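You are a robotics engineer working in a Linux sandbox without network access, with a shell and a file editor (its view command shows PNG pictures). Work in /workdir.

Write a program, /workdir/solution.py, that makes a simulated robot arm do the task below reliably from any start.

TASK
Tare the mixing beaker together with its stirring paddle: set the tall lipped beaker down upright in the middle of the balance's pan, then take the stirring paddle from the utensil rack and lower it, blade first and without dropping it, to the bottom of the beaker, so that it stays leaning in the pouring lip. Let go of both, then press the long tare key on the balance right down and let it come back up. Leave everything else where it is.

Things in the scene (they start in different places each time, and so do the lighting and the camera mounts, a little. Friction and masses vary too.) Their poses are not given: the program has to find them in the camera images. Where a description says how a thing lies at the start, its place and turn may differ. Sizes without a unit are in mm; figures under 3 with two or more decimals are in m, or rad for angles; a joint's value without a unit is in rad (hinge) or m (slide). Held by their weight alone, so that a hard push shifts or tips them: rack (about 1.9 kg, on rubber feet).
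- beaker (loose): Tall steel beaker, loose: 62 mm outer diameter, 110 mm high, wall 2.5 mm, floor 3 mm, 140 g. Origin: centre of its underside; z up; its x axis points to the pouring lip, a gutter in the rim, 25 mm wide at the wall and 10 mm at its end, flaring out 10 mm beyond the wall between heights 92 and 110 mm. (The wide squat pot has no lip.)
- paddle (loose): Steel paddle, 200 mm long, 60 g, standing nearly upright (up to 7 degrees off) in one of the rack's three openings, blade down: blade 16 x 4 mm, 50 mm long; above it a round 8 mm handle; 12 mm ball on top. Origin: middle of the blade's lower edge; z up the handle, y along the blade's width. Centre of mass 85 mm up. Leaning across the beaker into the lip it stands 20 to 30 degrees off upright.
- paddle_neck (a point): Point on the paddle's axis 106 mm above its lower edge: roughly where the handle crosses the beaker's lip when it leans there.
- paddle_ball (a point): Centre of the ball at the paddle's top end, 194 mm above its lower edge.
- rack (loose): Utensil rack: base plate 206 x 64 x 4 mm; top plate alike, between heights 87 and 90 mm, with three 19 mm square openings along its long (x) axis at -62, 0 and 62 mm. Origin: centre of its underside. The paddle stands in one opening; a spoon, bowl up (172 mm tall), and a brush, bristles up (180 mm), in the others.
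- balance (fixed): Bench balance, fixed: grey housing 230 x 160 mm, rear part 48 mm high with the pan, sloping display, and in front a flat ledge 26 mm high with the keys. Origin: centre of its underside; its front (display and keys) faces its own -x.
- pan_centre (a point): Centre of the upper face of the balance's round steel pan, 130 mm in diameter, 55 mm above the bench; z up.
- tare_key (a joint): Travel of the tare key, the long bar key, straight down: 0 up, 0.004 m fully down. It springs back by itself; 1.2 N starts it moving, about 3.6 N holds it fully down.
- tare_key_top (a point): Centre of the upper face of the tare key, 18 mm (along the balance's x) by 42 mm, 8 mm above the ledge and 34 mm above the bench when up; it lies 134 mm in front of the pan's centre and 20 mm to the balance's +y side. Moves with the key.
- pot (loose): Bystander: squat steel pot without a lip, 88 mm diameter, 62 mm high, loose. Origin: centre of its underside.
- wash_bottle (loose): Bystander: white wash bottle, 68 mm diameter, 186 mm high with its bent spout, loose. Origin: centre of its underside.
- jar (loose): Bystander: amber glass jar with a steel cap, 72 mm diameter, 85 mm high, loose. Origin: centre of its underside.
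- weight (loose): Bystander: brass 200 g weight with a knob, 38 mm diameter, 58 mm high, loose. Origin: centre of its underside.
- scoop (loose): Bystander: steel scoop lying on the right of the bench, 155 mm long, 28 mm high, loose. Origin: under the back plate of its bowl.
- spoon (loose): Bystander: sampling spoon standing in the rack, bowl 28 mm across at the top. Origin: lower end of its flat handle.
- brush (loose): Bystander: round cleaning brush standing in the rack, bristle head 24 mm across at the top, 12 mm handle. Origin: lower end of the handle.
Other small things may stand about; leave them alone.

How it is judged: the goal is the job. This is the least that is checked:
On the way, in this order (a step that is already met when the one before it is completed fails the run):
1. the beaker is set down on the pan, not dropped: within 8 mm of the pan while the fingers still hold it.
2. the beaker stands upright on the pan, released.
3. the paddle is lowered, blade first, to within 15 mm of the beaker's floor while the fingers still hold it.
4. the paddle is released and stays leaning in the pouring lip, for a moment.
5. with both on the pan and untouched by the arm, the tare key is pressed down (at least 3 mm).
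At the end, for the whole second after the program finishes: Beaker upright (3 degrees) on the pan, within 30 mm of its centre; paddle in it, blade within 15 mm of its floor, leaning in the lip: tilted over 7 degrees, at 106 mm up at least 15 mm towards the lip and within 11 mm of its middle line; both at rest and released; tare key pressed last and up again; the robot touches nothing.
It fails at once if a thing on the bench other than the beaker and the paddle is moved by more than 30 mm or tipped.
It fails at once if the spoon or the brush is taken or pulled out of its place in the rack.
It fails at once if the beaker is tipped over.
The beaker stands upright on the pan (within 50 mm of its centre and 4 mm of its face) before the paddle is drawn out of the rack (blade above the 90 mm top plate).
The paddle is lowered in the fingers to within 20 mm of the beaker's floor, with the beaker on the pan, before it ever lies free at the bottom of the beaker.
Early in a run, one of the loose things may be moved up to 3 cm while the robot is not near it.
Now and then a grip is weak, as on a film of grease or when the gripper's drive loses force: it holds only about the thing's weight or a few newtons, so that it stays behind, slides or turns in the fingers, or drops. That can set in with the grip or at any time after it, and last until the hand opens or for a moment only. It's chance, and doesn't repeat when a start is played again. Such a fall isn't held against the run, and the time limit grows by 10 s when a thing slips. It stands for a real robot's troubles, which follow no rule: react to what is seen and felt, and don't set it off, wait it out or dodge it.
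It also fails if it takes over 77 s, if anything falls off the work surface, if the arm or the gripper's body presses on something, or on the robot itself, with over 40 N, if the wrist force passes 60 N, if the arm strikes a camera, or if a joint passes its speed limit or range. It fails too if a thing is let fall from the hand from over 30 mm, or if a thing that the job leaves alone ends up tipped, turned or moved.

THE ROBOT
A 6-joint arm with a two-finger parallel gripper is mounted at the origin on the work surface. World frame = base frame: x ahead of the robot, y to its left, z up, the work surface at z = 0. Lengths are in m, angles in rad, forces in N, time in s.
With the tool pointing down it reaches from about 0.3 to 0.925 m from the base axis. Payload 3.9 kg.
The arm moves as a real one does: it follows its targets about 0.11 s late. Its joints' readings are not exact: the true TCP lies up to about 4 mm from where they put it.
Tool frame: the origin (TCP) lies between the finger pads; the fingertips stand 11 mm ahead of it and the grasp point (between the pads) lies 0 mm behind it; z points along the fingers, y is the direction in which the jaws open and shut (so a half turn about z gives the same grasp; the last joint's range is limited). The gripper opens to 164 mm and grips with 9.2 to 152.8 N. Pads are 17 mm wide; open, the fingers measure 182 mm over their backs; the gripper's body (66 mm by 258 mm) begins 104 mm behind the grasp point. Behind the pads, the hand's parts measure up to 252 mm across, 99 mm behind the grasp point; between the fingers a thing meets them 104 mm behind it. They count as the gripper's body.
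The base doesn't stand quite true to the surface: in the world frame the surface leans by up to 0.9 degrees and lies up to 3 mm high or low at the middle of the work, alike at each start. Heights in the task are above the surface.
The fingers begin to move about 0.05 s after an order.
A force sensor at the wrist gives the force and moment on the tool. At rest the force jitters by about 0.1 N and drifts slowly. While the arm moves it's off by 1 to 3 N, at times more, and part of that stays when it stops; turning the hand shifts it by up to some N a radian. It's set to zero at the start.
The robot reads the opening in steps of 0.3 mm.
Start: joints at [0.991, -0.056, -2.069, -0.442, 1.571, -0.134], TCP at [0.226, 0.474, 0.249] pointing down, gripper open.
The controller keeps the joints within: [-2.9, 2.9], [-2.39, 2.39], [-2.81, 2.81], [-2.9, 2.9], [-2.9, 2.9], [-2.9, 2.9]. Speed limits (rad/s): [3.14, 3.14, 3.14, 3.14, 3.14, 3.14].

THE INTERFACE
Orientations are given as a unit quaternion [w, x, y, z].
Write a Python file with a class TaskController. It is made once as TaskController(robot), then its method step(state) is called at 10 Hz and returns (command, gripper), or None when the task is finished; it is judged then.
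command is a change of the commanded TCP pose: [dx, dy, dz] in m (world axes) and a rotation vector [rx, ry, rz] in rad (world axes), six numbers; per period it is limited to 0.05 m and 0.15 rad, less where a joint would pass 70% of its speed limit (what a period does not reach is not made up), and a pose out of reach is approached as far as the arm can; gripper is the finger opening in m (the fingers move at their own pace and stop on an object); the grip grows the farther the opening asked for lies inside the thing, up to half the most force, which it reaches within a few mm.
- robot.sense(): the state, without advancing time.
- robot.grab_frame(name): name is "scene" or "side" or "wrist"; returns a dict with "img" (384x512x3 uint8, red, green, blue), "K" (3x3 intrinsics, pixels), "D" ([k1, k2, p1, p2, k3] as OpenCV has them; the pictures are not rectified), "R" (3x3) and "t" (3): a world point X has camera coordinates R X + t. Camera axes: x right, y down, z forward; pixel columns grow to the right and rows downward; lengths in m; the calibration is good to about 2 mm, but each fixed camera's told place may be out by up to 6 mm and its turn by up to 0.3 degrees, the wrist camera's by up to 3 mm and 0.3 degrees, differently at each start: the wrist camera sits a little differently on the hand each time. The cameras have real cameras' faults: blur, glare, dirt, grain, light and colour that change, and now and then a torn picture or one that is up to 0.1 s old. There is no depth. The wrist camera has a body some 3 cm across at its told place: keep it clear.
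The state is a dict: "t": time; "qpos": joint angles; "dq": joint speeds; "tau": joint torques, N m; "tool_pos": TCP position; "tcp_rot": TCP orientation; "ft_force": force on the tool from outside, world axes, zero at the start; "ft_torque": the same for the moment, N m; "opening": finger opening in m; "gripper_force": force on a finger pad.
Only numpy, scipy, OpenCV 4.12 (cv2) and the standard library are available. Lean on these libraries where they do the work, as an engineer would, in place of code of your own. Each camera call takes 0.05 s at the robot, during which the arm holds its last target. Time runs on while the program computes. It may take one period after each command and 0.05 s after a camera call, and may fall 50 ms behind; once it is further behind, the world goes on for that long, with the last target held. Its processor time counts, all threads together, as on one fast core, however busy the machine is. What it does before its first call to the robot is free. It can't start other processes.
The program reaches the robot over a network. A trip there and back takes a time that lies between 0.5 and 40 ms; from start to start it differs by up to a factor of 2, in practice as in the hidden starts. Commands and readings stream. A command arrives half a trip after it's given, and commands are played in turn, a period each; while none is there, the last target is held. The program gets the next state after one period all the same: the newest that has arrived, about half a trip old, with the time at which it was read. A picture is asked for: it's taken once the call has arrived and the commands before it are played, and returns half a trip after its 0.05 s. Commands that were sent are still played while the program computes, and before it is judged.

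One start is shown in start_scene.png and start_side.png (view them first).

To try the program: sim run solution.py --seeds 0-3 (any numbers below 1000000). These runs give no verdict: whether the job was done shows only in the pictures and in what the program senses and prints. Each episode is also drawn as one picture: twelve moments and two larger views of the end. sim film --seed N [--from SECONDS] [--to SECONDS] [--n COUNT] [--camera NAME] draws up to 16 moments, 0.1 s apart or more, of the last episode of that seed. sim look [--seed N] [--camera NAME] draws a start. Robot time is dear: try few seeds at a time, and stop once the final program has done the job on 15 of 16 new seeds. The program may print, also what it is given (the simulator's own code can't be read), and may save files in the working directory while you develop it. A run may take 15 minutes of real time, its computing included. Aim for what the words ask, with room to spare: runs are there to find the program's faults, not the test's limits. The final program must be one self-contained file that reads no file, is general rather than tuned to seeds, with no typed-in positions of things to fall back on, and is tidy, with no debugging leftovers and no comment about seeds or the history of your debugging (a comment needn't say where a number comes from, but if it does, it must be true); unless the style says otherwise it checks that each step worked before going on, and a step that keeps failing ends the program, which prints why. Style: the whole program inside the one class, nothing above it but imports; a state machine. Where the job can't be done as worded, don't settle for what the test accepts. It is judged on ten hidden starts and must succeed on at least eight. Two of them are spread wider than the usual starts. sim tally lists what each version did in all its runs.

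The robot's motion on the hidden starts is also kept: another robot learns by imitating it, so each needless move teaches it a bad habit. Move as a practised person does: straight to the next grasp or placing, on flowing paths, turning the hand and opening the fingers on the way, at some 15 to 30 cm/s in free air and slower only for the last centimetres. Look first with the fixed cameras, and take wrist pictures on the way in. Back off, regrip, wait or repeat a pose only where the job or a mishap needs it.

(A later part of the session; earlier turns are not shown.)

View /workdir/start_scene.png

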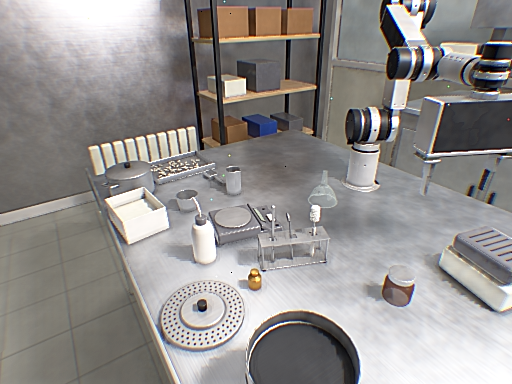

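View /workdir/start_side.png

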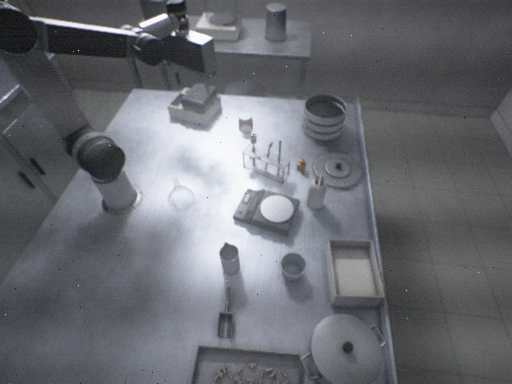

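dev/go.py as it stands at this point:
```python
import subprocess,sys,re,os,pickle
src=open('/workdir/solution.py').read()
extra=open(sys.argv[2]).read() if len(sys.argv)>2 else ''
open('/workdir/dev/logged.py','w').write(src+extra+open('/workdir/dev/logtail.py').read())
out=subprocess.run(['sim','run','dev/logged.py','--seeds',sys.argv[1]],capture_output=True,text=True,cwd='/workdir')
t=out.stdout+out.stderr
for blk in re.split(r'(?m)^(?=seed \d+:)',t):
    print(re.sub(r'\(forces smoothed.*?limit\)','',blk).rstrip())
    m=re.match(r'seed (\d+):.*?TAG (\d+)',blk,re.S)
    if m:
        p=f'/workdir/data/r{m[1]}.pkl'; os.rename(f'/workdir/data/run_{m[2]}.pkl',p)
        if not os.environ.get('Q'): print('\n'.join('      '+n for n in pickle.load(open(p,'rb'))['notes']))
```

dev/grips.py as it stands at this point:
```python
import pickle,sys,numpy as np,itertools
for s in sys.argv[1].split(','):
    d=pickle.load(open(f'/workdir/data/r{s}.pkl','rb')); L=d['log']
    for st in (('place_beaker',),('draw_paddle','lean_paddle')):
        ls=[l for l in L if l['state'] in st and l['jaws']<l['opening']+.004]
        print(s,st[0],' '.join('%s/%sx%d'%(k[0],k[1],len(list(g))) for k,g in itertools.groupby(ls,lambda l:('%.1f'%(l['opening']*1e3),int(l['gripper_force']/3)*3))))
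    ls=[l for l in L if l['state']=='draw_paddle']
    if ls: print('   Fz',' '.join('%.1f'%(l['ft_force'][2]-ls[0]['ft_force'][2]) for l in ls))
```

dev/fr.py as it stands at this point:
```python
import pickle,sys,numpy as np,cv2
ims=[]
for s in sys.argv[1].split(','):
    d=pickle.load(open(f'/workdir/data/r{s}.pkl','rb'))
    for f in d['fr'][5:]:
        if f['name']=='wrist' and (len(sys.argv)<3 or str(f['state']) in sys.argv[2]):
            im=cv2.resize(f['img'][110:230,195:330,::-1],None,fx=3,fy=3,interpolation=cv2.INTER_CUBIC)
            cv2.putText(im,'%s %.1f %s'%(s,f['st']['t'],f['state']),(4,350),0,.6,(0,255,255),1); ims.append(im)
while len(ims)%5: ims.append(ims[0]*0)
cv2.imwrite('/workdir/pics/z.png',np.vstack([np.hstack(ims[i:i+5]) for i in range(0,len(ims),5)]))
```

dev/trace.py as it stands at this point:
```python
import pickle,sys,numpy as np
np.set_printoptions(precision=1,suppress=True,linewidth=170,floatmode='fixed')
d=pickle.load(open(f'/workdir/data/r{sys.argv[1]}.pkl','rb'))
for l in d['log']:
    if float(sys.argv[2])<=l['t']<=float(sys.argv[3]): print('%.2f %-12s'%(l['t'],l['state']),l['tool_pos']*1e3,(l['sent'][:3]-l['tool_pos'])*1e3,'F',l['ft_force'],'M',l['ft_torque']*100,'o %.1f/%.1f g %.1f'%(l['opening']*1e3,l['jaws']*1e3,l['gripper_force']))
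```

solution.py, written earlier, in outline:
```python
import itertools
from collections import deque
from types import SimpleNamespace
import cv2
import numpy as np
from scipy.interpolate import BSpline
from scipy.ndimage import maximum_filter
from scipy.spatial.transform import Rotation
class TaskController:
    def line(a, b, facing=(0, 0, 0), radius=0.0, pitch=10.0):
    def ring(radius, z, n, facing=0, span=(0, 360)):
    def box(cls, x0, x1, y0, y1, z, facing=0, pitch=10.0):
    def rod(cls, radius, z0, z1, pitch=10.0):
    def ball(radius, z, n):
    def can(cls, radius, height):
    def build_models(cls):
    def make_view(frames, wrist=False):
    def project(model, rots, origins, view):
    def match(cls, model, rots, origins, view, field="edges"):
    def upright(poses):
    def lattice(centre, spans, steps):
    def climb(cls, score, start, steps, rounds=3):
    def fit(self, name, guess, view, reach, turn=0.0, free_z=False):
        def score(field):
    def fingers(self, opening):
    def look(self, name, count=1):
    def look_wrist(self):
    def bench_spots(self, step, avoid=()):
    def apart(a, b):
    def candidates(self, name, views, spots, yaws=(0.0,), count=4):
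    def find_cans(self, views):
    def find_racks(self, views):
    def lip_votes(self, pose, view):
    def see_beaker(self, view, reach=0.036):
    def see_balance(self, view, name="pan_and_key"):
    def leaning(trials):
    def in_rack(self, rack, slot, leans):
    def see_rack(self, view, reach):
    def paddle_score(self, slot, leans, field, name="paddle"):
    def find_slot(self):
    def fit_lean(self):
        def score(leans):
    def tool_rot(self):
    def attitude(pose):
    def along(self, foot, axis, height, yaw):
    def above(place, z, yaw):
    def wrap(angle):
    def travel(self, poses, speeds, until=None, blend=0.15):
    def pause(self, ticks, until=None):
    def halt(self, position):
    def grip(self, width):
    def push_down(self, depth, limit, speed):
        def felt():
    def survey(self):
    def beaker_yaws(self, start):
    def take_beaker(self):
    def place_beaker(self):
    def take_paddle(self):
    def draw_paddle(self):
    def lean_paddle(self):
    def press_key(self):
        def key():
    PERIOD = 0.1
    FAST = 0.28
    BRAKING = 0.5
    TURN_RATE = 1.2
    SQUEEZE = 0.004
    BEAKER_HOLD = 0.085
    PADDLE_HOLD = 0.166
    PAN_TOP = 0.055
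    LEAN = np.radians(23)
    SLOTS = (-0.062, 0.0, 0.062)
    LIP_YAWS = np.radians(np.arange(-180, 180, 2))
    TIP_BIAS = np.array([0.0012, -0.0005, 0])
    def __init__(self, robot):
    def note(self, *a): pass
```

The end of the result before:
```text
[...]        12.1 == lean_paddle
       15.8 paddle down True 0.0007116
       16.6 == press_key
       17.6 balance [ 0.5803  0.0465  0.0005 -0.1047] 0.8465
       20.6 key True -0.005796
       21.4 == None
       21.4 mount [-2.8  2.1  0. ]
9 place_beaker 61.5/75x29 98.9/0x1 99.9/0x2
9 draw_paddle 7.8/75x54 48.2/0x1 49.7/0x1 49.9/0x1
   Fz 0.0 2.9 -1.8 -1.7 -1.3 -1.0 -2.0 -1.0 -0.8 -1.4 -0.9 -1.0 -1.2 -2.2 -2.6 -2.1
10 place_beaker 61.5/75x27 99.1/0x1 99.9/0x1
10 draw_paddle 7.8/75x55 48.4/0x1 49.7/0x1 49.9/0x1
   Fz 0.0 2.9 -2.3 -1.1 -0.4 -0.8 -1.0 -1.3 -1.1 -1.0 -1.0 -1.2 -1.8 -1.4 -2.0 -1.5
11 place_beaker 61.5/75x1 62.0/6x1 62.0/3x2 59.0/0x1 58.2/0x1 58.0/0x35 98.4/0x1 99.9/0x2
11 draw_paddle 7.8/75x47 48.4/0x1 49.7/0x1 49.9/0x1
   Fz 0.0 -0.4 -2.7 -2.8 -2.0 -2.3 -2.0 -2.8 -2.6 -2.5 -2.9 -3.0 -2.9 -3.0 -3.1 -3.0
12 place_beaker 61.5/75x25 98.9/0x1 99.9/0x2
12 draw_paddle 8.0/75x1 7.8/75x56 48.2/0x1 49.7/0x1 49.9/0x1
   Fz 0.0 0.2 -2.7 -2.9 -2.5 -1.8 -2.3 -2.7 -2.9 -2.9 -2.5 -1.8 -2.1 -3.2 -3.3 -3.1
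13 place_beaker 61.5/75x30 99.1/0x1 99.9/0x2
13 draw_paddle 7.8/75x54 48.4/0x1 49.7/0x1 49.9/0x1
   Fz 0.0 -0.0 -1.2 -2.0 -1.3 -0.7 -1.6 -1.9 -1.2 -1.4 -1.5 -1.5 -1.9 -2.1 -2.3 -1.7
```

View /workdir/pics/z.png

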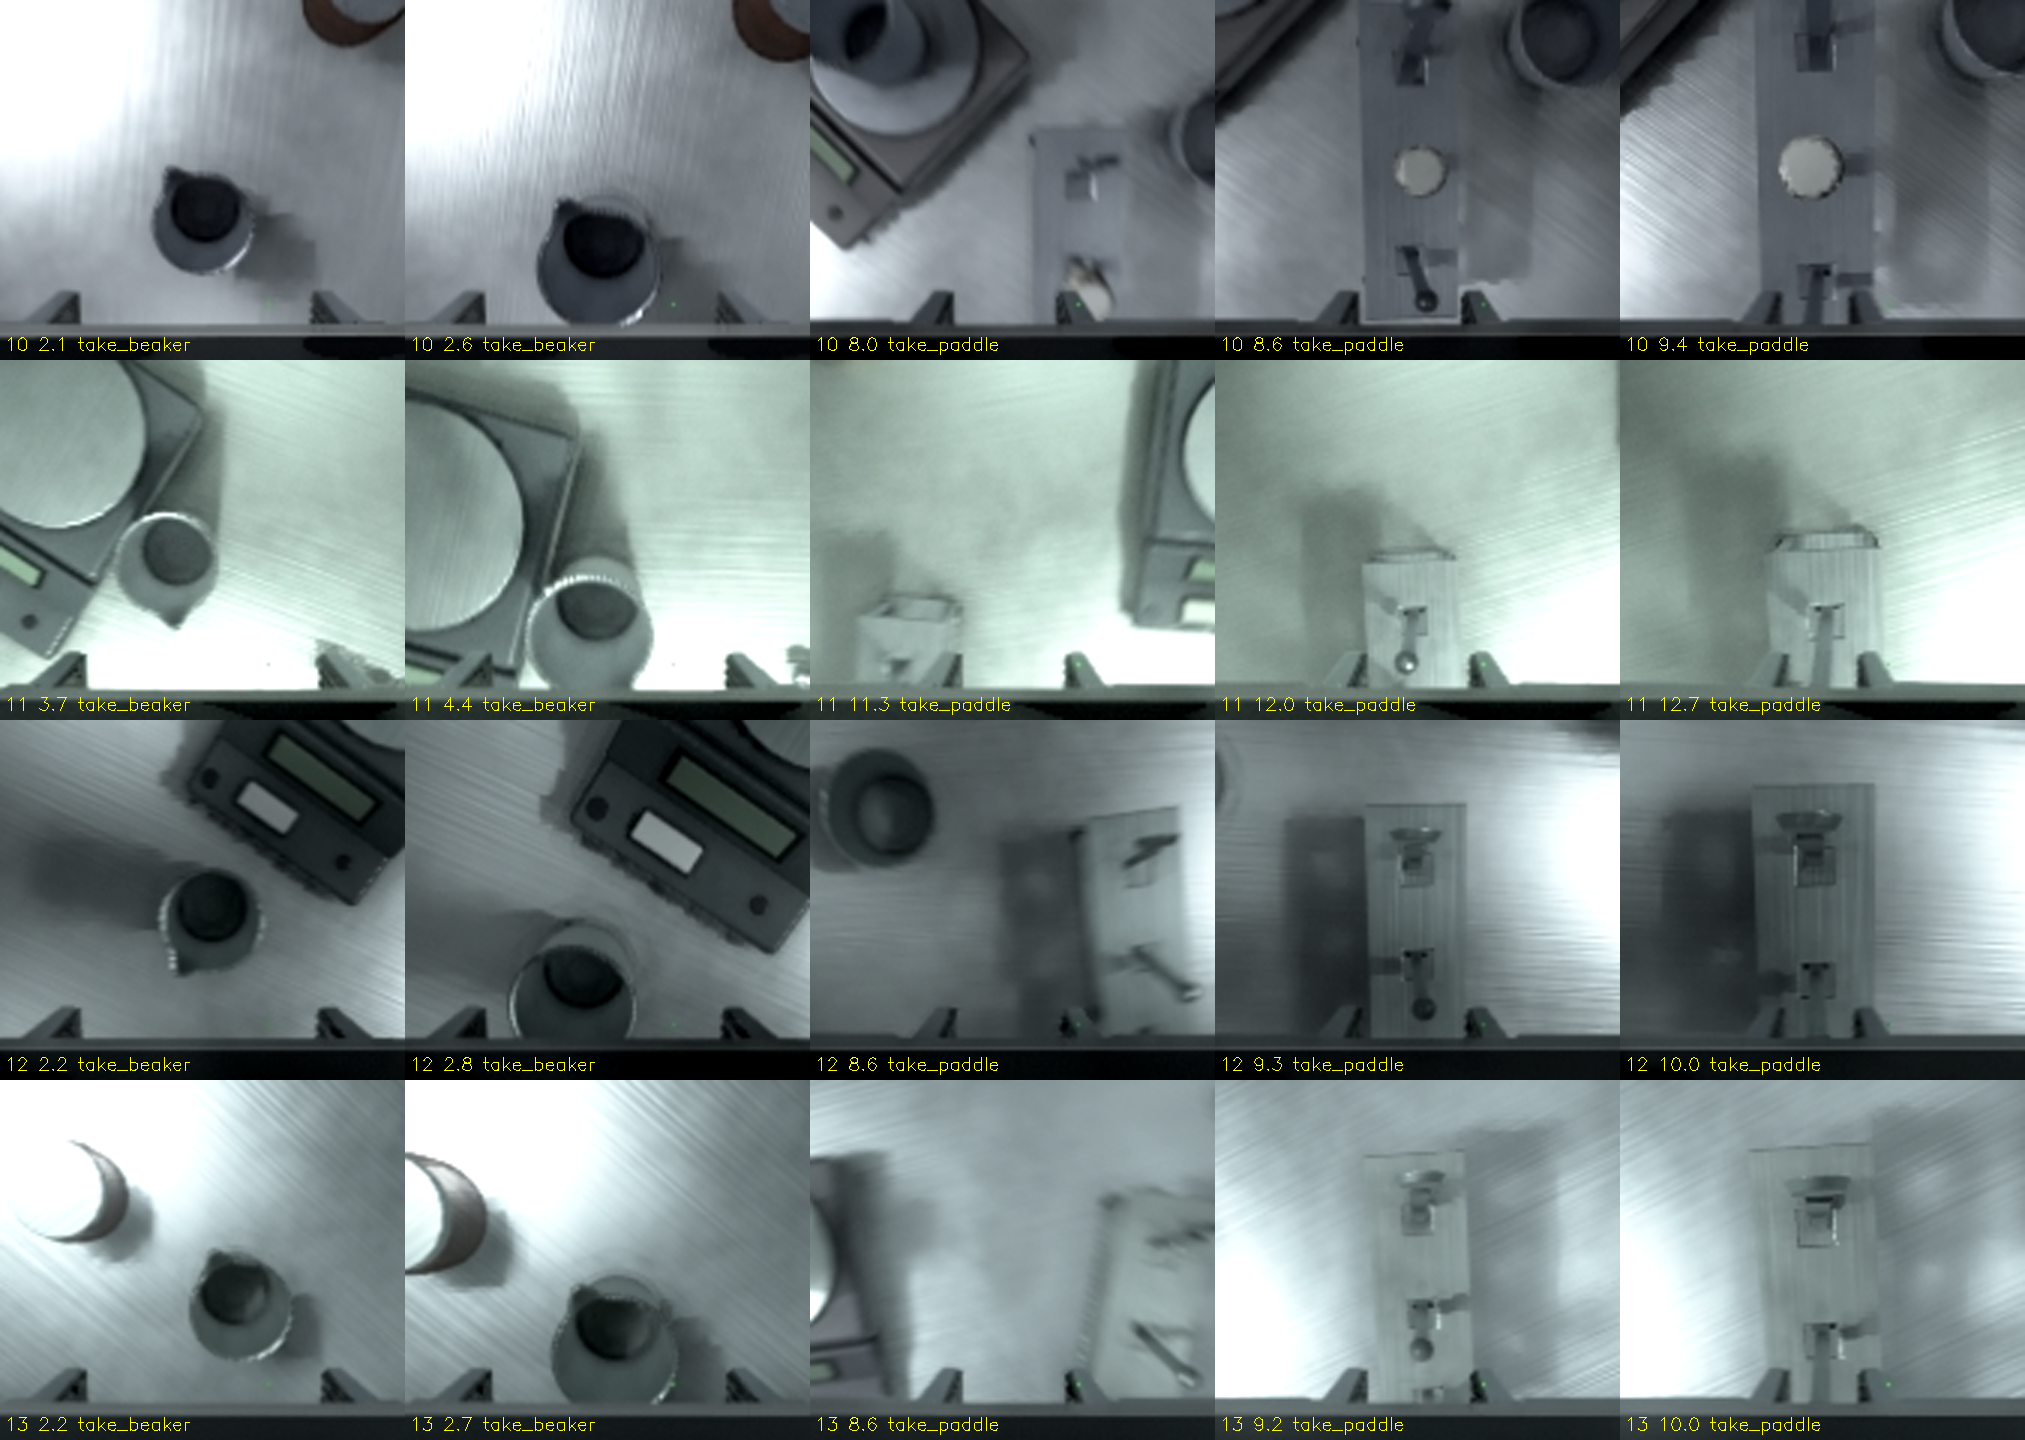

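```bash
cd /workdir; cat > dev/x_snag.py <<'E'

_B0=TaskController
class TaskController(_B0):
    def take_beaker(self):
        self.beaker=np.r_[self.balance[:2],.055,1.5]
        yield from self.travel([self.above(self.rack[:2]-[.05,.12],.28,self.rack[3])],(.28,.2))
        return "take_paddle"
    def draw_paddle(self):
        yaw=self.goal[5]; z=self.goal[2]
        ex=np.array([np.cos(yaw),np.sin(yaw)]); ey=np.array([-ex[1],ex[0]])
        slot=self.rack[:2]+self.slot*ex
        for off in ((0,4),(0,-4),(4,0),(-4,0)):
            p=slot+(off[0]*ex+off[1]*ey)/1e3
            yield from self.travel([self.above(p,z+.02,yaw)],(.04,.04)); yield from self.pause(3)
            self.look_wrist()
            f0=self.now['ft_force'].copy(); m0=self.now['ft_torque'].copy()
            hit=yield from self.travel([self.above(p,z+.05,yaw)],(.02,.02),lambda:self.now['ft_force'][2]-f0[2]<-4)
            R=Rotation.from_euler('z',-yaw)
            self.note('off',off,hit,(self.now['tool_pos'][2]-z)*1e3,R.apply(self.now['ft_force']-f0),R.apply(self.now['ft_torque']-m0))
            self.halt(self.now['tool_pos']); yield from self.pause(2)
            yield from self.travel([self.above(p,z+.02,yaw)],(.06,.06))
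        self.look_wrist()
        return None
E
python3 dev/go.py 19-20 dev/x_snag.py | grep -v -E 'beaker|lip'; python3 dev/grips.py 19,20;  python3 dev/fr.py 19,20
```

View /workdir/pics/z.png

```text

seed 19: ran (15.11 s, 0.34 s of it while the program computed)
  peaks : {'wrist_N': 12.4, 'joint_speed': 0.19}
  printed:
    TAG 48582496
        0.0 survey [ 0.606  -0.038   0.     -0.2444] [ 0.538  -0.27    0.     -0.2793] [ 0.516   0.213   0.     -0.4712]
        0.0 == survey
        2.4 slot 0.062 [0.1741 0.2831 0.4603] [0.1168 0.5311 0.2637] [-0.8  0.  -2.   0. ]
        2.4 == take_paddle
        2.8 rack [ 0.5126  0.2019  0.     -0.4612] 0.2112
        2.8 slot 0.062 [0.087  0.2402 0.4145] [0.0584 0.3199 0.214 ] [-0.8  3.2 -2.   8. ]
        2.8 lean [ 0.2   3.2  -1.75  8.25] 0.4128
        3.5 rack [ 0.5236  0.2114  0.     -0.5162] 0.2298
        3.5 lean [ 0.2   3.2  -1.75  8.  ] 0.2986
        4.2 rack [ 0.5241  0.2097  0.     -0.4987] 0.1844
        4.7 grip 7.53 76.4
        4.7 == draw_paddle
        6.4 off (0, 4) True 34.17 [ 0.4501 -0.6524 -6.5581] [-0.2744 -0.3334  0.005 ]
        9.0 off (0, -4) False 46.46 [-0.4009  0.279  -0.4445] [ 0.0363 -0.0022 -0.0169]
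       11.1 off (4, 0) True 34.3 [ 1.0909  0.5657 -5.4482] [ 0.2003 -0.3116  0.0032]
       13.1 off (-4, 0) True 33.96 [ 1.0372  1.5406 -8.3213] [ 0.4895 -0.6312 -0.0111]
       13.6 == None
       13.6 mount [-2.5 -1.2  0. ]
seed 20: ran (15.1 s, 0.28 s of it while the program computed)
  peaks : {'wrist_N': 9.31, 'joint_speed': 0.19}
  printed:
    TAG 50328974
seed 19 drawn, picture: /workdir/pics/film_36_19.png
seed 20 drawn, picture: /workdir/pics/film_36_20.png
2 run
        0.0 survey [0.552 0.008 0.    0.   ] [ 0.468 -0.414  0.     3.002] [0.595  0.176  0.     0.1221]
        0.0 == survey
        2.5 slot 0.062 [0.1237 0.3057 0.3593] [0.102  0.5665 0.1643] [-1.6  1.6 -4.   4. ]
        2.5 == take_paddle
        3.0 rack [0.5938 0.186  0.     0.1471] 0.2466
        3.0 slot 0.062 [0.0842 0.2651 0.2914] [0.0755 0.587  0.2005] [-0.8  0.8 -2.   2. ]
        3.0 lean [-5.3 -2.2 -2.5  2. ] 0.3084
        3.7 rack [0.5943 0.184  0.     0.1571] 0.26
        3.7 lean [-5.3   0.3  -1.25  0.75] 0.3898
        4.5 rack [0.5945 0.1828 0.     0.1746] 0.2406
        4.9 grip 7.781 76.4
        4.9 == draw_paddle
        7.3 off (0, 4) False 46.29 [ 0.2729  0.1773 -0.251 ] [ 0.0104 -0.0042  0.0035]
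        9.3 off (0, -4) True 30.04 [-0.0559  1.7146 -4.3296] [ 0.581   0.0153 -0.0031]
       11.1 off (4, 0) True 34.2 [ 0.8223  0.0648 -4.1092] [ 0.1723 -0.1587  0.0026]
       13.1 off (-4, 0) True 34.14 [ 0.7676  0.065  -4.6448] [-0.0059 -0.1286 -0.0061]
       13.6 == None
       13.6 mount [-2.8  0.3  0. ]
19 place_beaker 
19 draw_paddle 7.5/75x87
   Fz 0.0 0.0 -2.1 -2.3 -2.0 -1.8 -1.3 -2.0 -2.4 -3.4 -3.5 -3.0 -3.4 -3.9 -4.2 -4.0 -3.6 -9.0 -9.6 -12.2 -9.2 1.1 2.0 0.5 -0.6 -2.4 -1.9 -1.4 -1.6 -1.7 -2.4 -1.5 -1.8 -1.5 -1.4 -1.6 -1.7 -1.6 -1.5 -1.5 -1.9 -1.6 -1.8 -1.1 -1.7 -1.3 -1.3 -1.2 -1.8 -1.4 -1.3 -1.6 -2.6 -1.7 -1.4 -1.7 -1.9 -2.1 -1.8 -1.8 -1.9 -2.0 -1.8 -6.8 -8.7 -9.9 -8.4 -1.6 -0.6 -2.2 -2.0 -1.9 -2.3 -1.2 -1.9 -1.5 -1.9 -2.0 -2.0 -1.8 -1.7 -2.0 -9.6 -11.3 -13.3 -10.5 -2.4
20 place_beaker 
20 draw_paddle 7.8/75x41 8.0/75x8 7.8/75x35
   Fz 0.0 0.7 -1.9 -1.1 -0.7 -0.9 -0.6 -0.4 -1.2 -1.8 -1.4 -1.8 -1.1 -1.0 -1.6 -1.5 -1.6 -1.4 -1.5 -1.6 -0.9 -1.6 -1.4 -1.4 -0.7 -1.5 -1.2 -0.3 -0.5 -0.7 -0.8 -0.8 -1.5 -1.2 -0.8 0.4 -0.9 -2.7 -3.0 -3.4 -3.5 -3.5 -3.9 -1.4 -2.3 0.3 1.9 2.3 1.2 0.2 -1.1 -1.8 -1.5 -1.2 -1.9 -1.9 -1.5 -1.6 -1.8 -1.9 -5.9 -8.4 -9.6 -9.4 -2.0 0.4 -1.2 -0.7 -2.2 -1.2 -0.9 -1.0 -0.9 -2.0 -1.4 -1.5 -1.4 -1.6 -1.0 -5.6 -7.9 -9.5 -9.1 -2.0
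```

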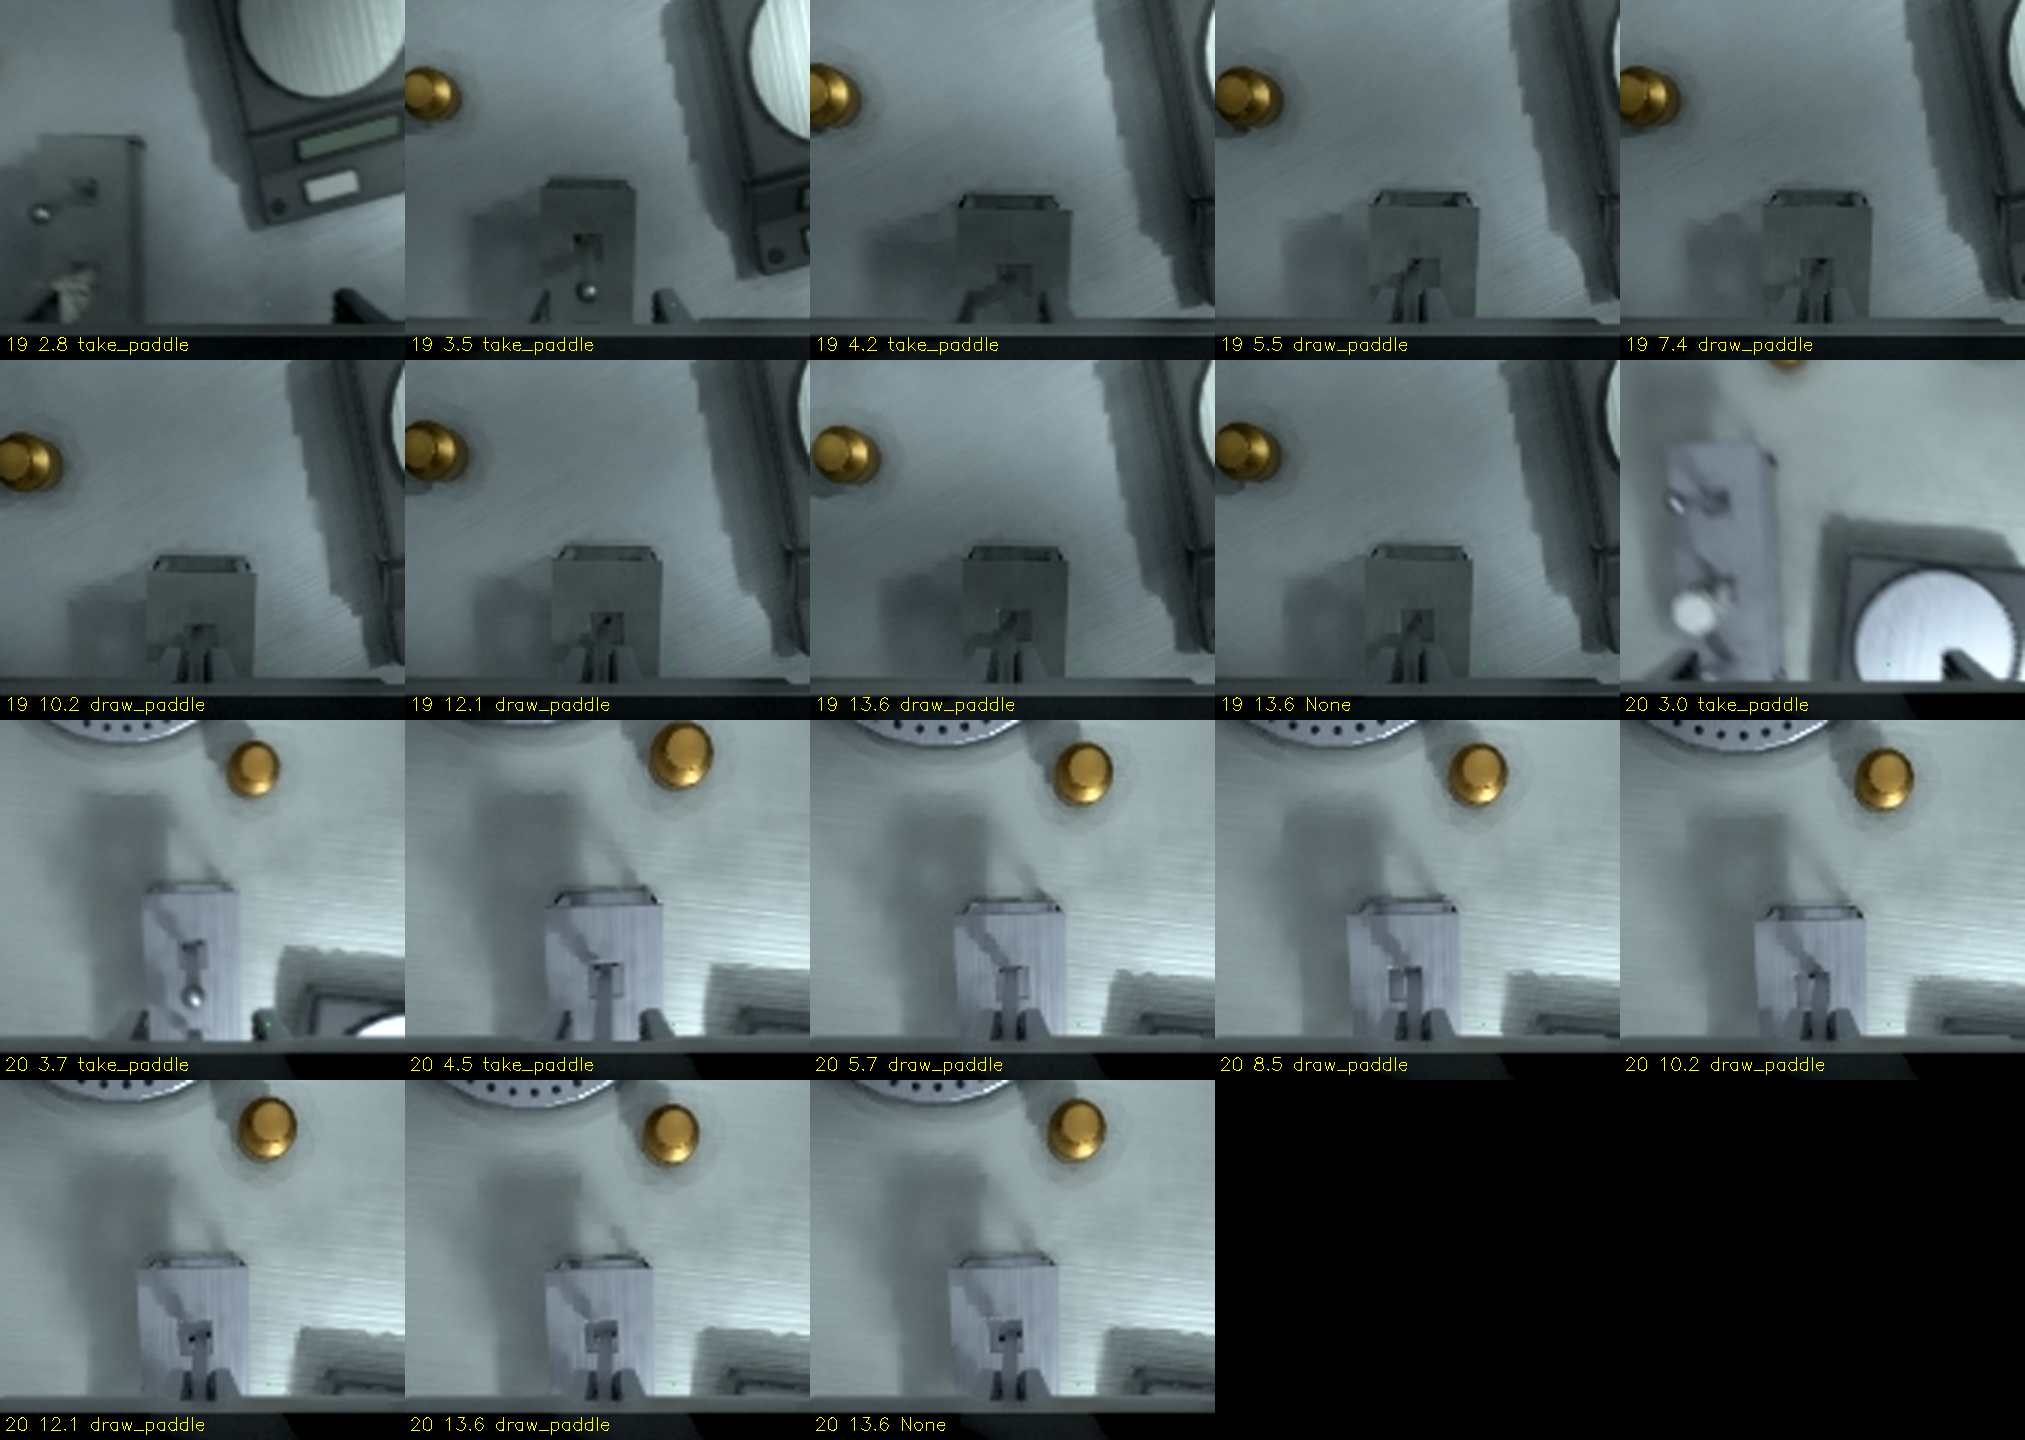

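```bash
cd /workdir; python3 dev/trace.py 20 4.2 6; python3 dev/trace.py 20 8.2 8.7;  python3 dev/trace.py 20 10 10.4; cat > dev/t4.py <<'E'
import sys; sys.path.insert(0,'.')
from solution import *
import pickle
np.set_printoptions(precision=1,suppress=True,linewidth=150)
ims=[]
for s,g in ((20,[.5943,.184,0,.157]),(19,[.5236,.2114,0,-.5])):
    d=pickle.load(open(f'data/r{s}.pkl','rb')); c=TaskController(None)
    W=[f for f in d['fr'] if f['name']=='wrist']; st=W[0]['st']
    R=Rotation.from_quat(st['tcp_rot'],scalar_first=True).as_matrix(); turn=W[0]['R']@R; tcp=W[0]['R']@st['tool_pos']+W[0]['t']
    for f in W[2:8]:
        v=c.make_view([f],True); sh=np.array({20:[-2.8,.3,0],19:[-2.5,-1.2,0]}[s])/1e3
        v.t=v.t+turn@(sh+c.TIP_BIAS)
        p,q=c.fit('plate',g,v,.009,.08); print(s,'%.1f'%f['st']['t'],(p[:2]+.062*np.array([np.cos(p[3]),np.sin(p[3])]))*1e3,'%.3f %.2f'%(p[3],q),f['st']['tool_pos']*1e3, Rotation.from_quat(f['st']['tcp_rot'],scalar_first=True).as_matrix()[:2,2]*110)
        im=cv2.resize(np.clip(f['img'][160:222,235:290,::-1]*1.4,0,255).astype(np.uint8),None,fx=6,fy=6,interpolation=cv2.INTER_CUBIC)
        u,w,*_=c.project(c.models['plate'],*c.upright(p),v)
        for a,b in zip(u[0],w[0]): cv2.circle(im,(int((a-234.5)*6),int((b-159.5)*6)),1,(0,0,255),-1)
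        Rt=f['R'].T@turn; P=f['R'].T@(tcp-f['t'])
        for z in (0.011,.04,.07,.1):
            x=v.K@(v.R@(P+Rt[:,2]*z)+v.t); cv2.circle(im,(int((x[0]/x[2]-234.5)*6),int((x[1]/x[2]-159.5)*6)),2,(0,255,0),-1)
        ims.append(im)
cv2.imwrite('pics/z.png',np.vstack([np.hstack(ims[:6]),np.hstack(ims[6:])]))
E
python3 dev/t4.py
```

View /workdir/pics/z.png

```text
4.28 take_paddle  [653.7 195.0 187.9] [ -0.5  -0.9 -16.3] F [ 5.6 -2.0 -0.8] M [ -1.1 -15.1  12.5] o 43.9/26.0 g 0.0
4.38 take_paddle  [653.4 194.5 178.8] [-0.3 -0.5 -9.3] F [ 5.4 -1.6 -0.9] M [ -2.0 -13.5  11.8] o 41.7/26.0 g 0.0
4.47 take_paddle  [653.3 194.4 173.0] [-0.1 -0.4 -3.5] F [ 5.5 -1.1 -0.7] M [ -0.9 -13.4  12.1] o 29.9/4.0 g 0.0
4.64 take_paddle  [653.4 194.4 170.2] [-0.2 -0.4 -0.7] F [ 5.7 -1.5 -0.3] M [ -0.0 -14.8  12.6] o 23.6/4.0 g 0.0
4.74 take_paddle  [653.5 194.4 170.2] [-0.3 -0.4 -0.7] F [ 5.4 -1.2 -0.1] M [ -0.6 -14.3  12.5] o 11.0/4.0 g 0.1
4.84 take_paddle  [653.5 194.4 170.2] [-0.3 -0.4 -0.7] F [ 5.6 -1.6  0.1] M [-12.5 -15.5  12.6] o 7.8/4.0 g 76.4
4.94 draw_paddle  [653.5 194.4 170.2] [-0.2 -0.4  0.6] F [ 5.5 -2.0  0.5] M [-19.5 -15.9  13.0] o 7.8/4.0 g 76.4
5.04 draw_paddle  [653.5 194.4 170.2] [ 0.1 -0.3  3.3] F [ 5.3 -1.7  1.2] M [ -8.2 -12.7  12.2] o 7.8/4.0 g 76.4
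5.14 draw_paddle  [653.3 194.3 170.5] [ 0.8 -0.2  7.1] F [ 5.7 -1.4 -1.4] M [ -0.9 -14.4  12.0] o 7.8/4.0 g 76.4
5.24 draw_paddle  [653.5 194.4 172.9] [ 1.1 -0.2  8.6] F [ 5.5 -1.3 -0.7] M [ -0.3 -13.8  12.5] o 7.8/4.0 g 76.4
5.34 draw_paddle  [654.2 194.5 177.1] [ 0.9 -0.2  8.5] F [ 5.7 -1.9 -0.3] M [ -1.2 -12.3  12.2] o 7.8/4.0 g 76.4
5.44 draw_paddle  [654.7 194.5 181.4] [ 0.6 -0.2  6.8] F [ 5.4 -1.6 -0.5] M [-1.9 -9.1 12.2] o 7.8/4.0 g 76.4
5.54 draw_paddle  [655.3 194.6 185.4] [ 0.3 -0.3  4.1] F [ 5.1 -1.4 -0.1] M [-3.1 -6.9 11.6] o 7.8/4.0 g 76.4
5.64 draw_paddle  [655.6 194.7 188.2] [-0.1 -0.3  1.3] F [ 5.2 -1.5  0.1] M [-4.8  3.4 12.1] o 7.8/4.0 g 76.4
5.74 draw_paddle  [655.6 194.7 189.5] [-0.1 -0.3  0.7] F [ 4.7 -1.5 -0.7] M [-6.2 13.9 11.5] o 7.8/4.0 g 76.4
5.90 draw_paddle  [655.7 194.7 189.9] [-0.1 -0.3  1.6] F [ 4.7 -1.6 -1.3] M [-5.7 13.4 11.7] o 7.8/4.0 g 76.4
6.00 draw_paddle  [655.6 194.6 190.3] [-0.0 -0.3  3.2] F [ 5.1 -1.4 -0.9] M [-3.4  0.9 12.0] o 7.8/4.0 g 76.4
8.20 draw_paddle  [655.8 193.7 192.3] [ 0.6 -6.0 -2.7] F [ 5.8 -0.9 -1.1] M [ 1.2 -5.2 12.4] o 7.8/4.0 g 76.4
8.30 draw_paddle  [656.1 191.3 190.4] [ 0.5 -4.9 -0.9] F [ 5.0 -1.5 -0.7] M [-3.2 -4.7 11.5] o 7.8/4.0 g 76.4
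8.40 draw_paddle  [656.5 188.8 189.9] [ 0.0 -2.4 -0.4] F [ 5.2 -1.2 -0.4] M [10.9 -3.6 11.7] o 7.8/4.0 g 76.4
8.50 draw_paddle  [656.7 187.9 189.7] [-0.2 -1.5  0.5] F [4.9 0.6 0.9] M [74.8 10.5 13.6] o 7.8/4.0 g 76.4
8.66 draw_paddle  [656.7 187.5 189.7] [-0.2 -1.2  1.8] F [ 5.0  1.5 -0.4] M [93.7 10.8 12.8] o 7.8/4.0 g 76.4
10.06 draw_paddle  [658.8 188.9 188.9] [1.2 1.9 0.6] F [ 4.7 -1.2 -0.7] M [13.1 21.4 11.3] o 7.8/4.0 g 76.4
10.16 draw_paddle  [659.8 189.7 189.2] [0.2 1.2 1.0] F [ 4.3 -1.9 -1.4] M [-20.2  21.6  11.8] o 7.8/4.0 g 76.4
10.32 draw_paddle  [660.2 190.2 189.6] [-0.2  0.7  1.9] F [ 4.6 -2.1 -1.0] M [-20.8  23.1  12.2] o 7.8/4.0 g 76.4
20 3.7 [655.5 193.8] 0.162 0.26 [649.2 191.8 240.3] [-2.1 -4. ]
20 4.5 [655.6 193.8] 0.175 0.24 [653.3 194.4 173. ] [-4.  -1.2]
20 5.7 [655.3 193.7] 0.157 0.21 [655.6 194.7 189.5] [-0.1 -0. ]
20 8.5 [655.2 194.2] 0.144 0.24 [656.7 187.9 189.7] [-0.1  0.2]
20 10.2 [654.7 193.8] 0.142 0.24 [659.8 189.7 189.2] [-0.1 -0.3]
20 12.1 [655.3 193.7] 0.157 0.24 [652.8 190.3 189.7] [-0. -0.]
19 3.5 [577.6 180.6] -0.515 0.23 [567.3 181.1 238.4] [-0.4 -4.8]
19 4.2 [578.5 179.9] -0.500 0.19 [579.7 187.8 172.8] [-0.8 -5.2]
19 5.5 [579.4 179.9] -0.495 0.20 [580.7 186.7 189.3] [-0.1 -0.2]
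19 7.4 [579.6 181.2] -0.490 0.19 [577.6 181.2 190. ] [-0.   0.2]
19 10.2 [580.8 180. ] -0.523 0.18 [582.1 181.5 189.6] [-0.1 -0. ]
19 12.1 [579.5 181.3] -0.492 0.20 [575.9 185.3 189.6] [-0.1 -0. ]
```

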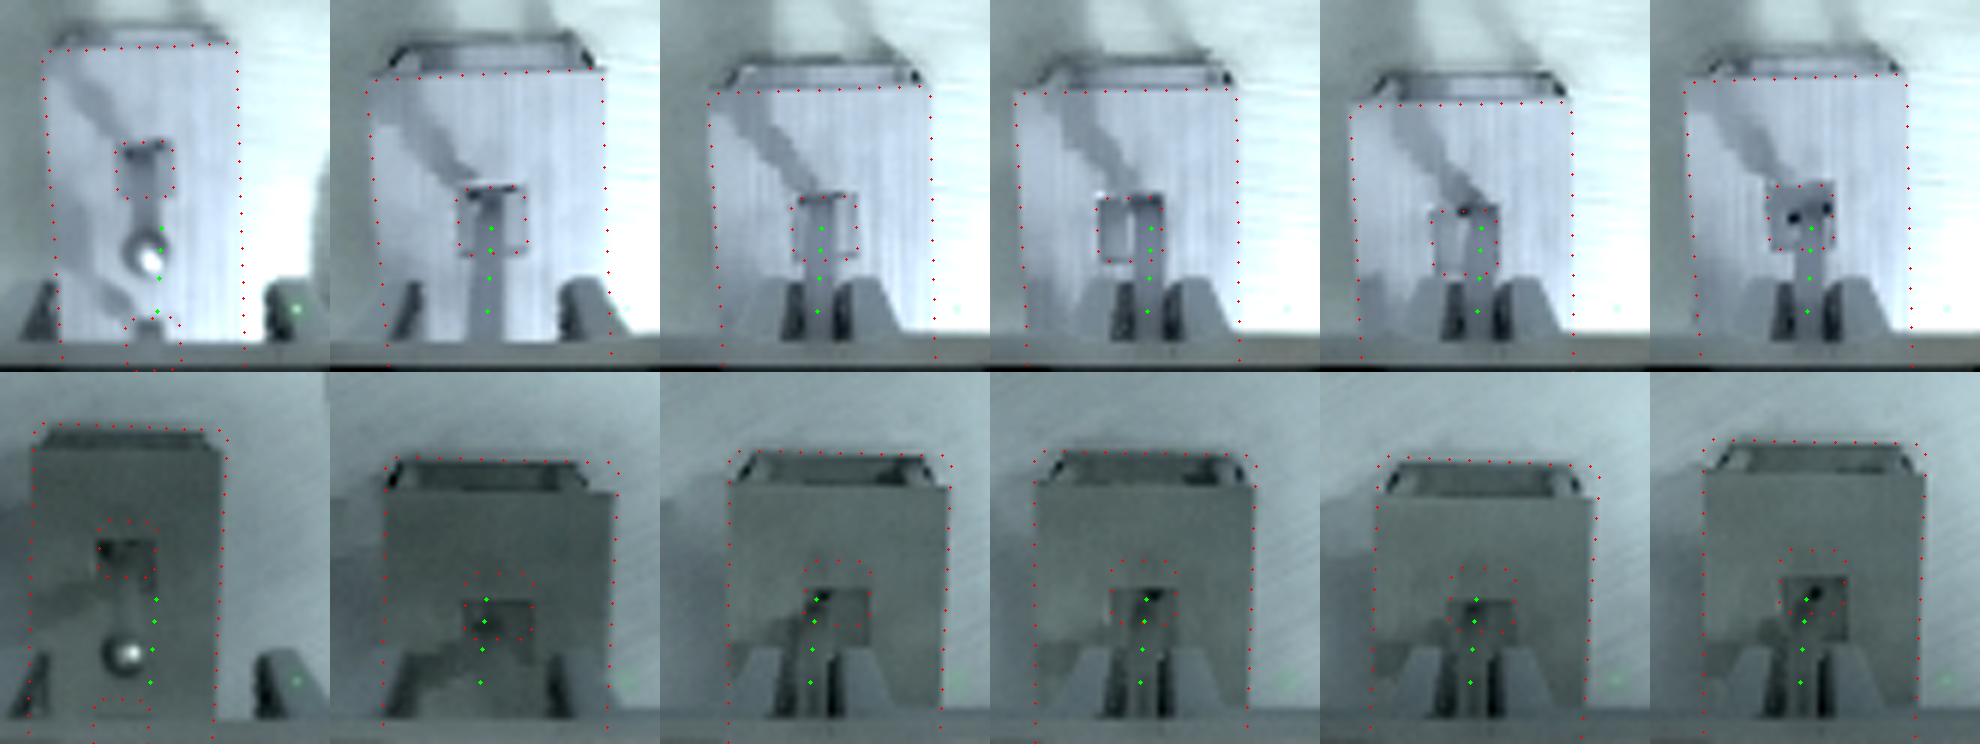

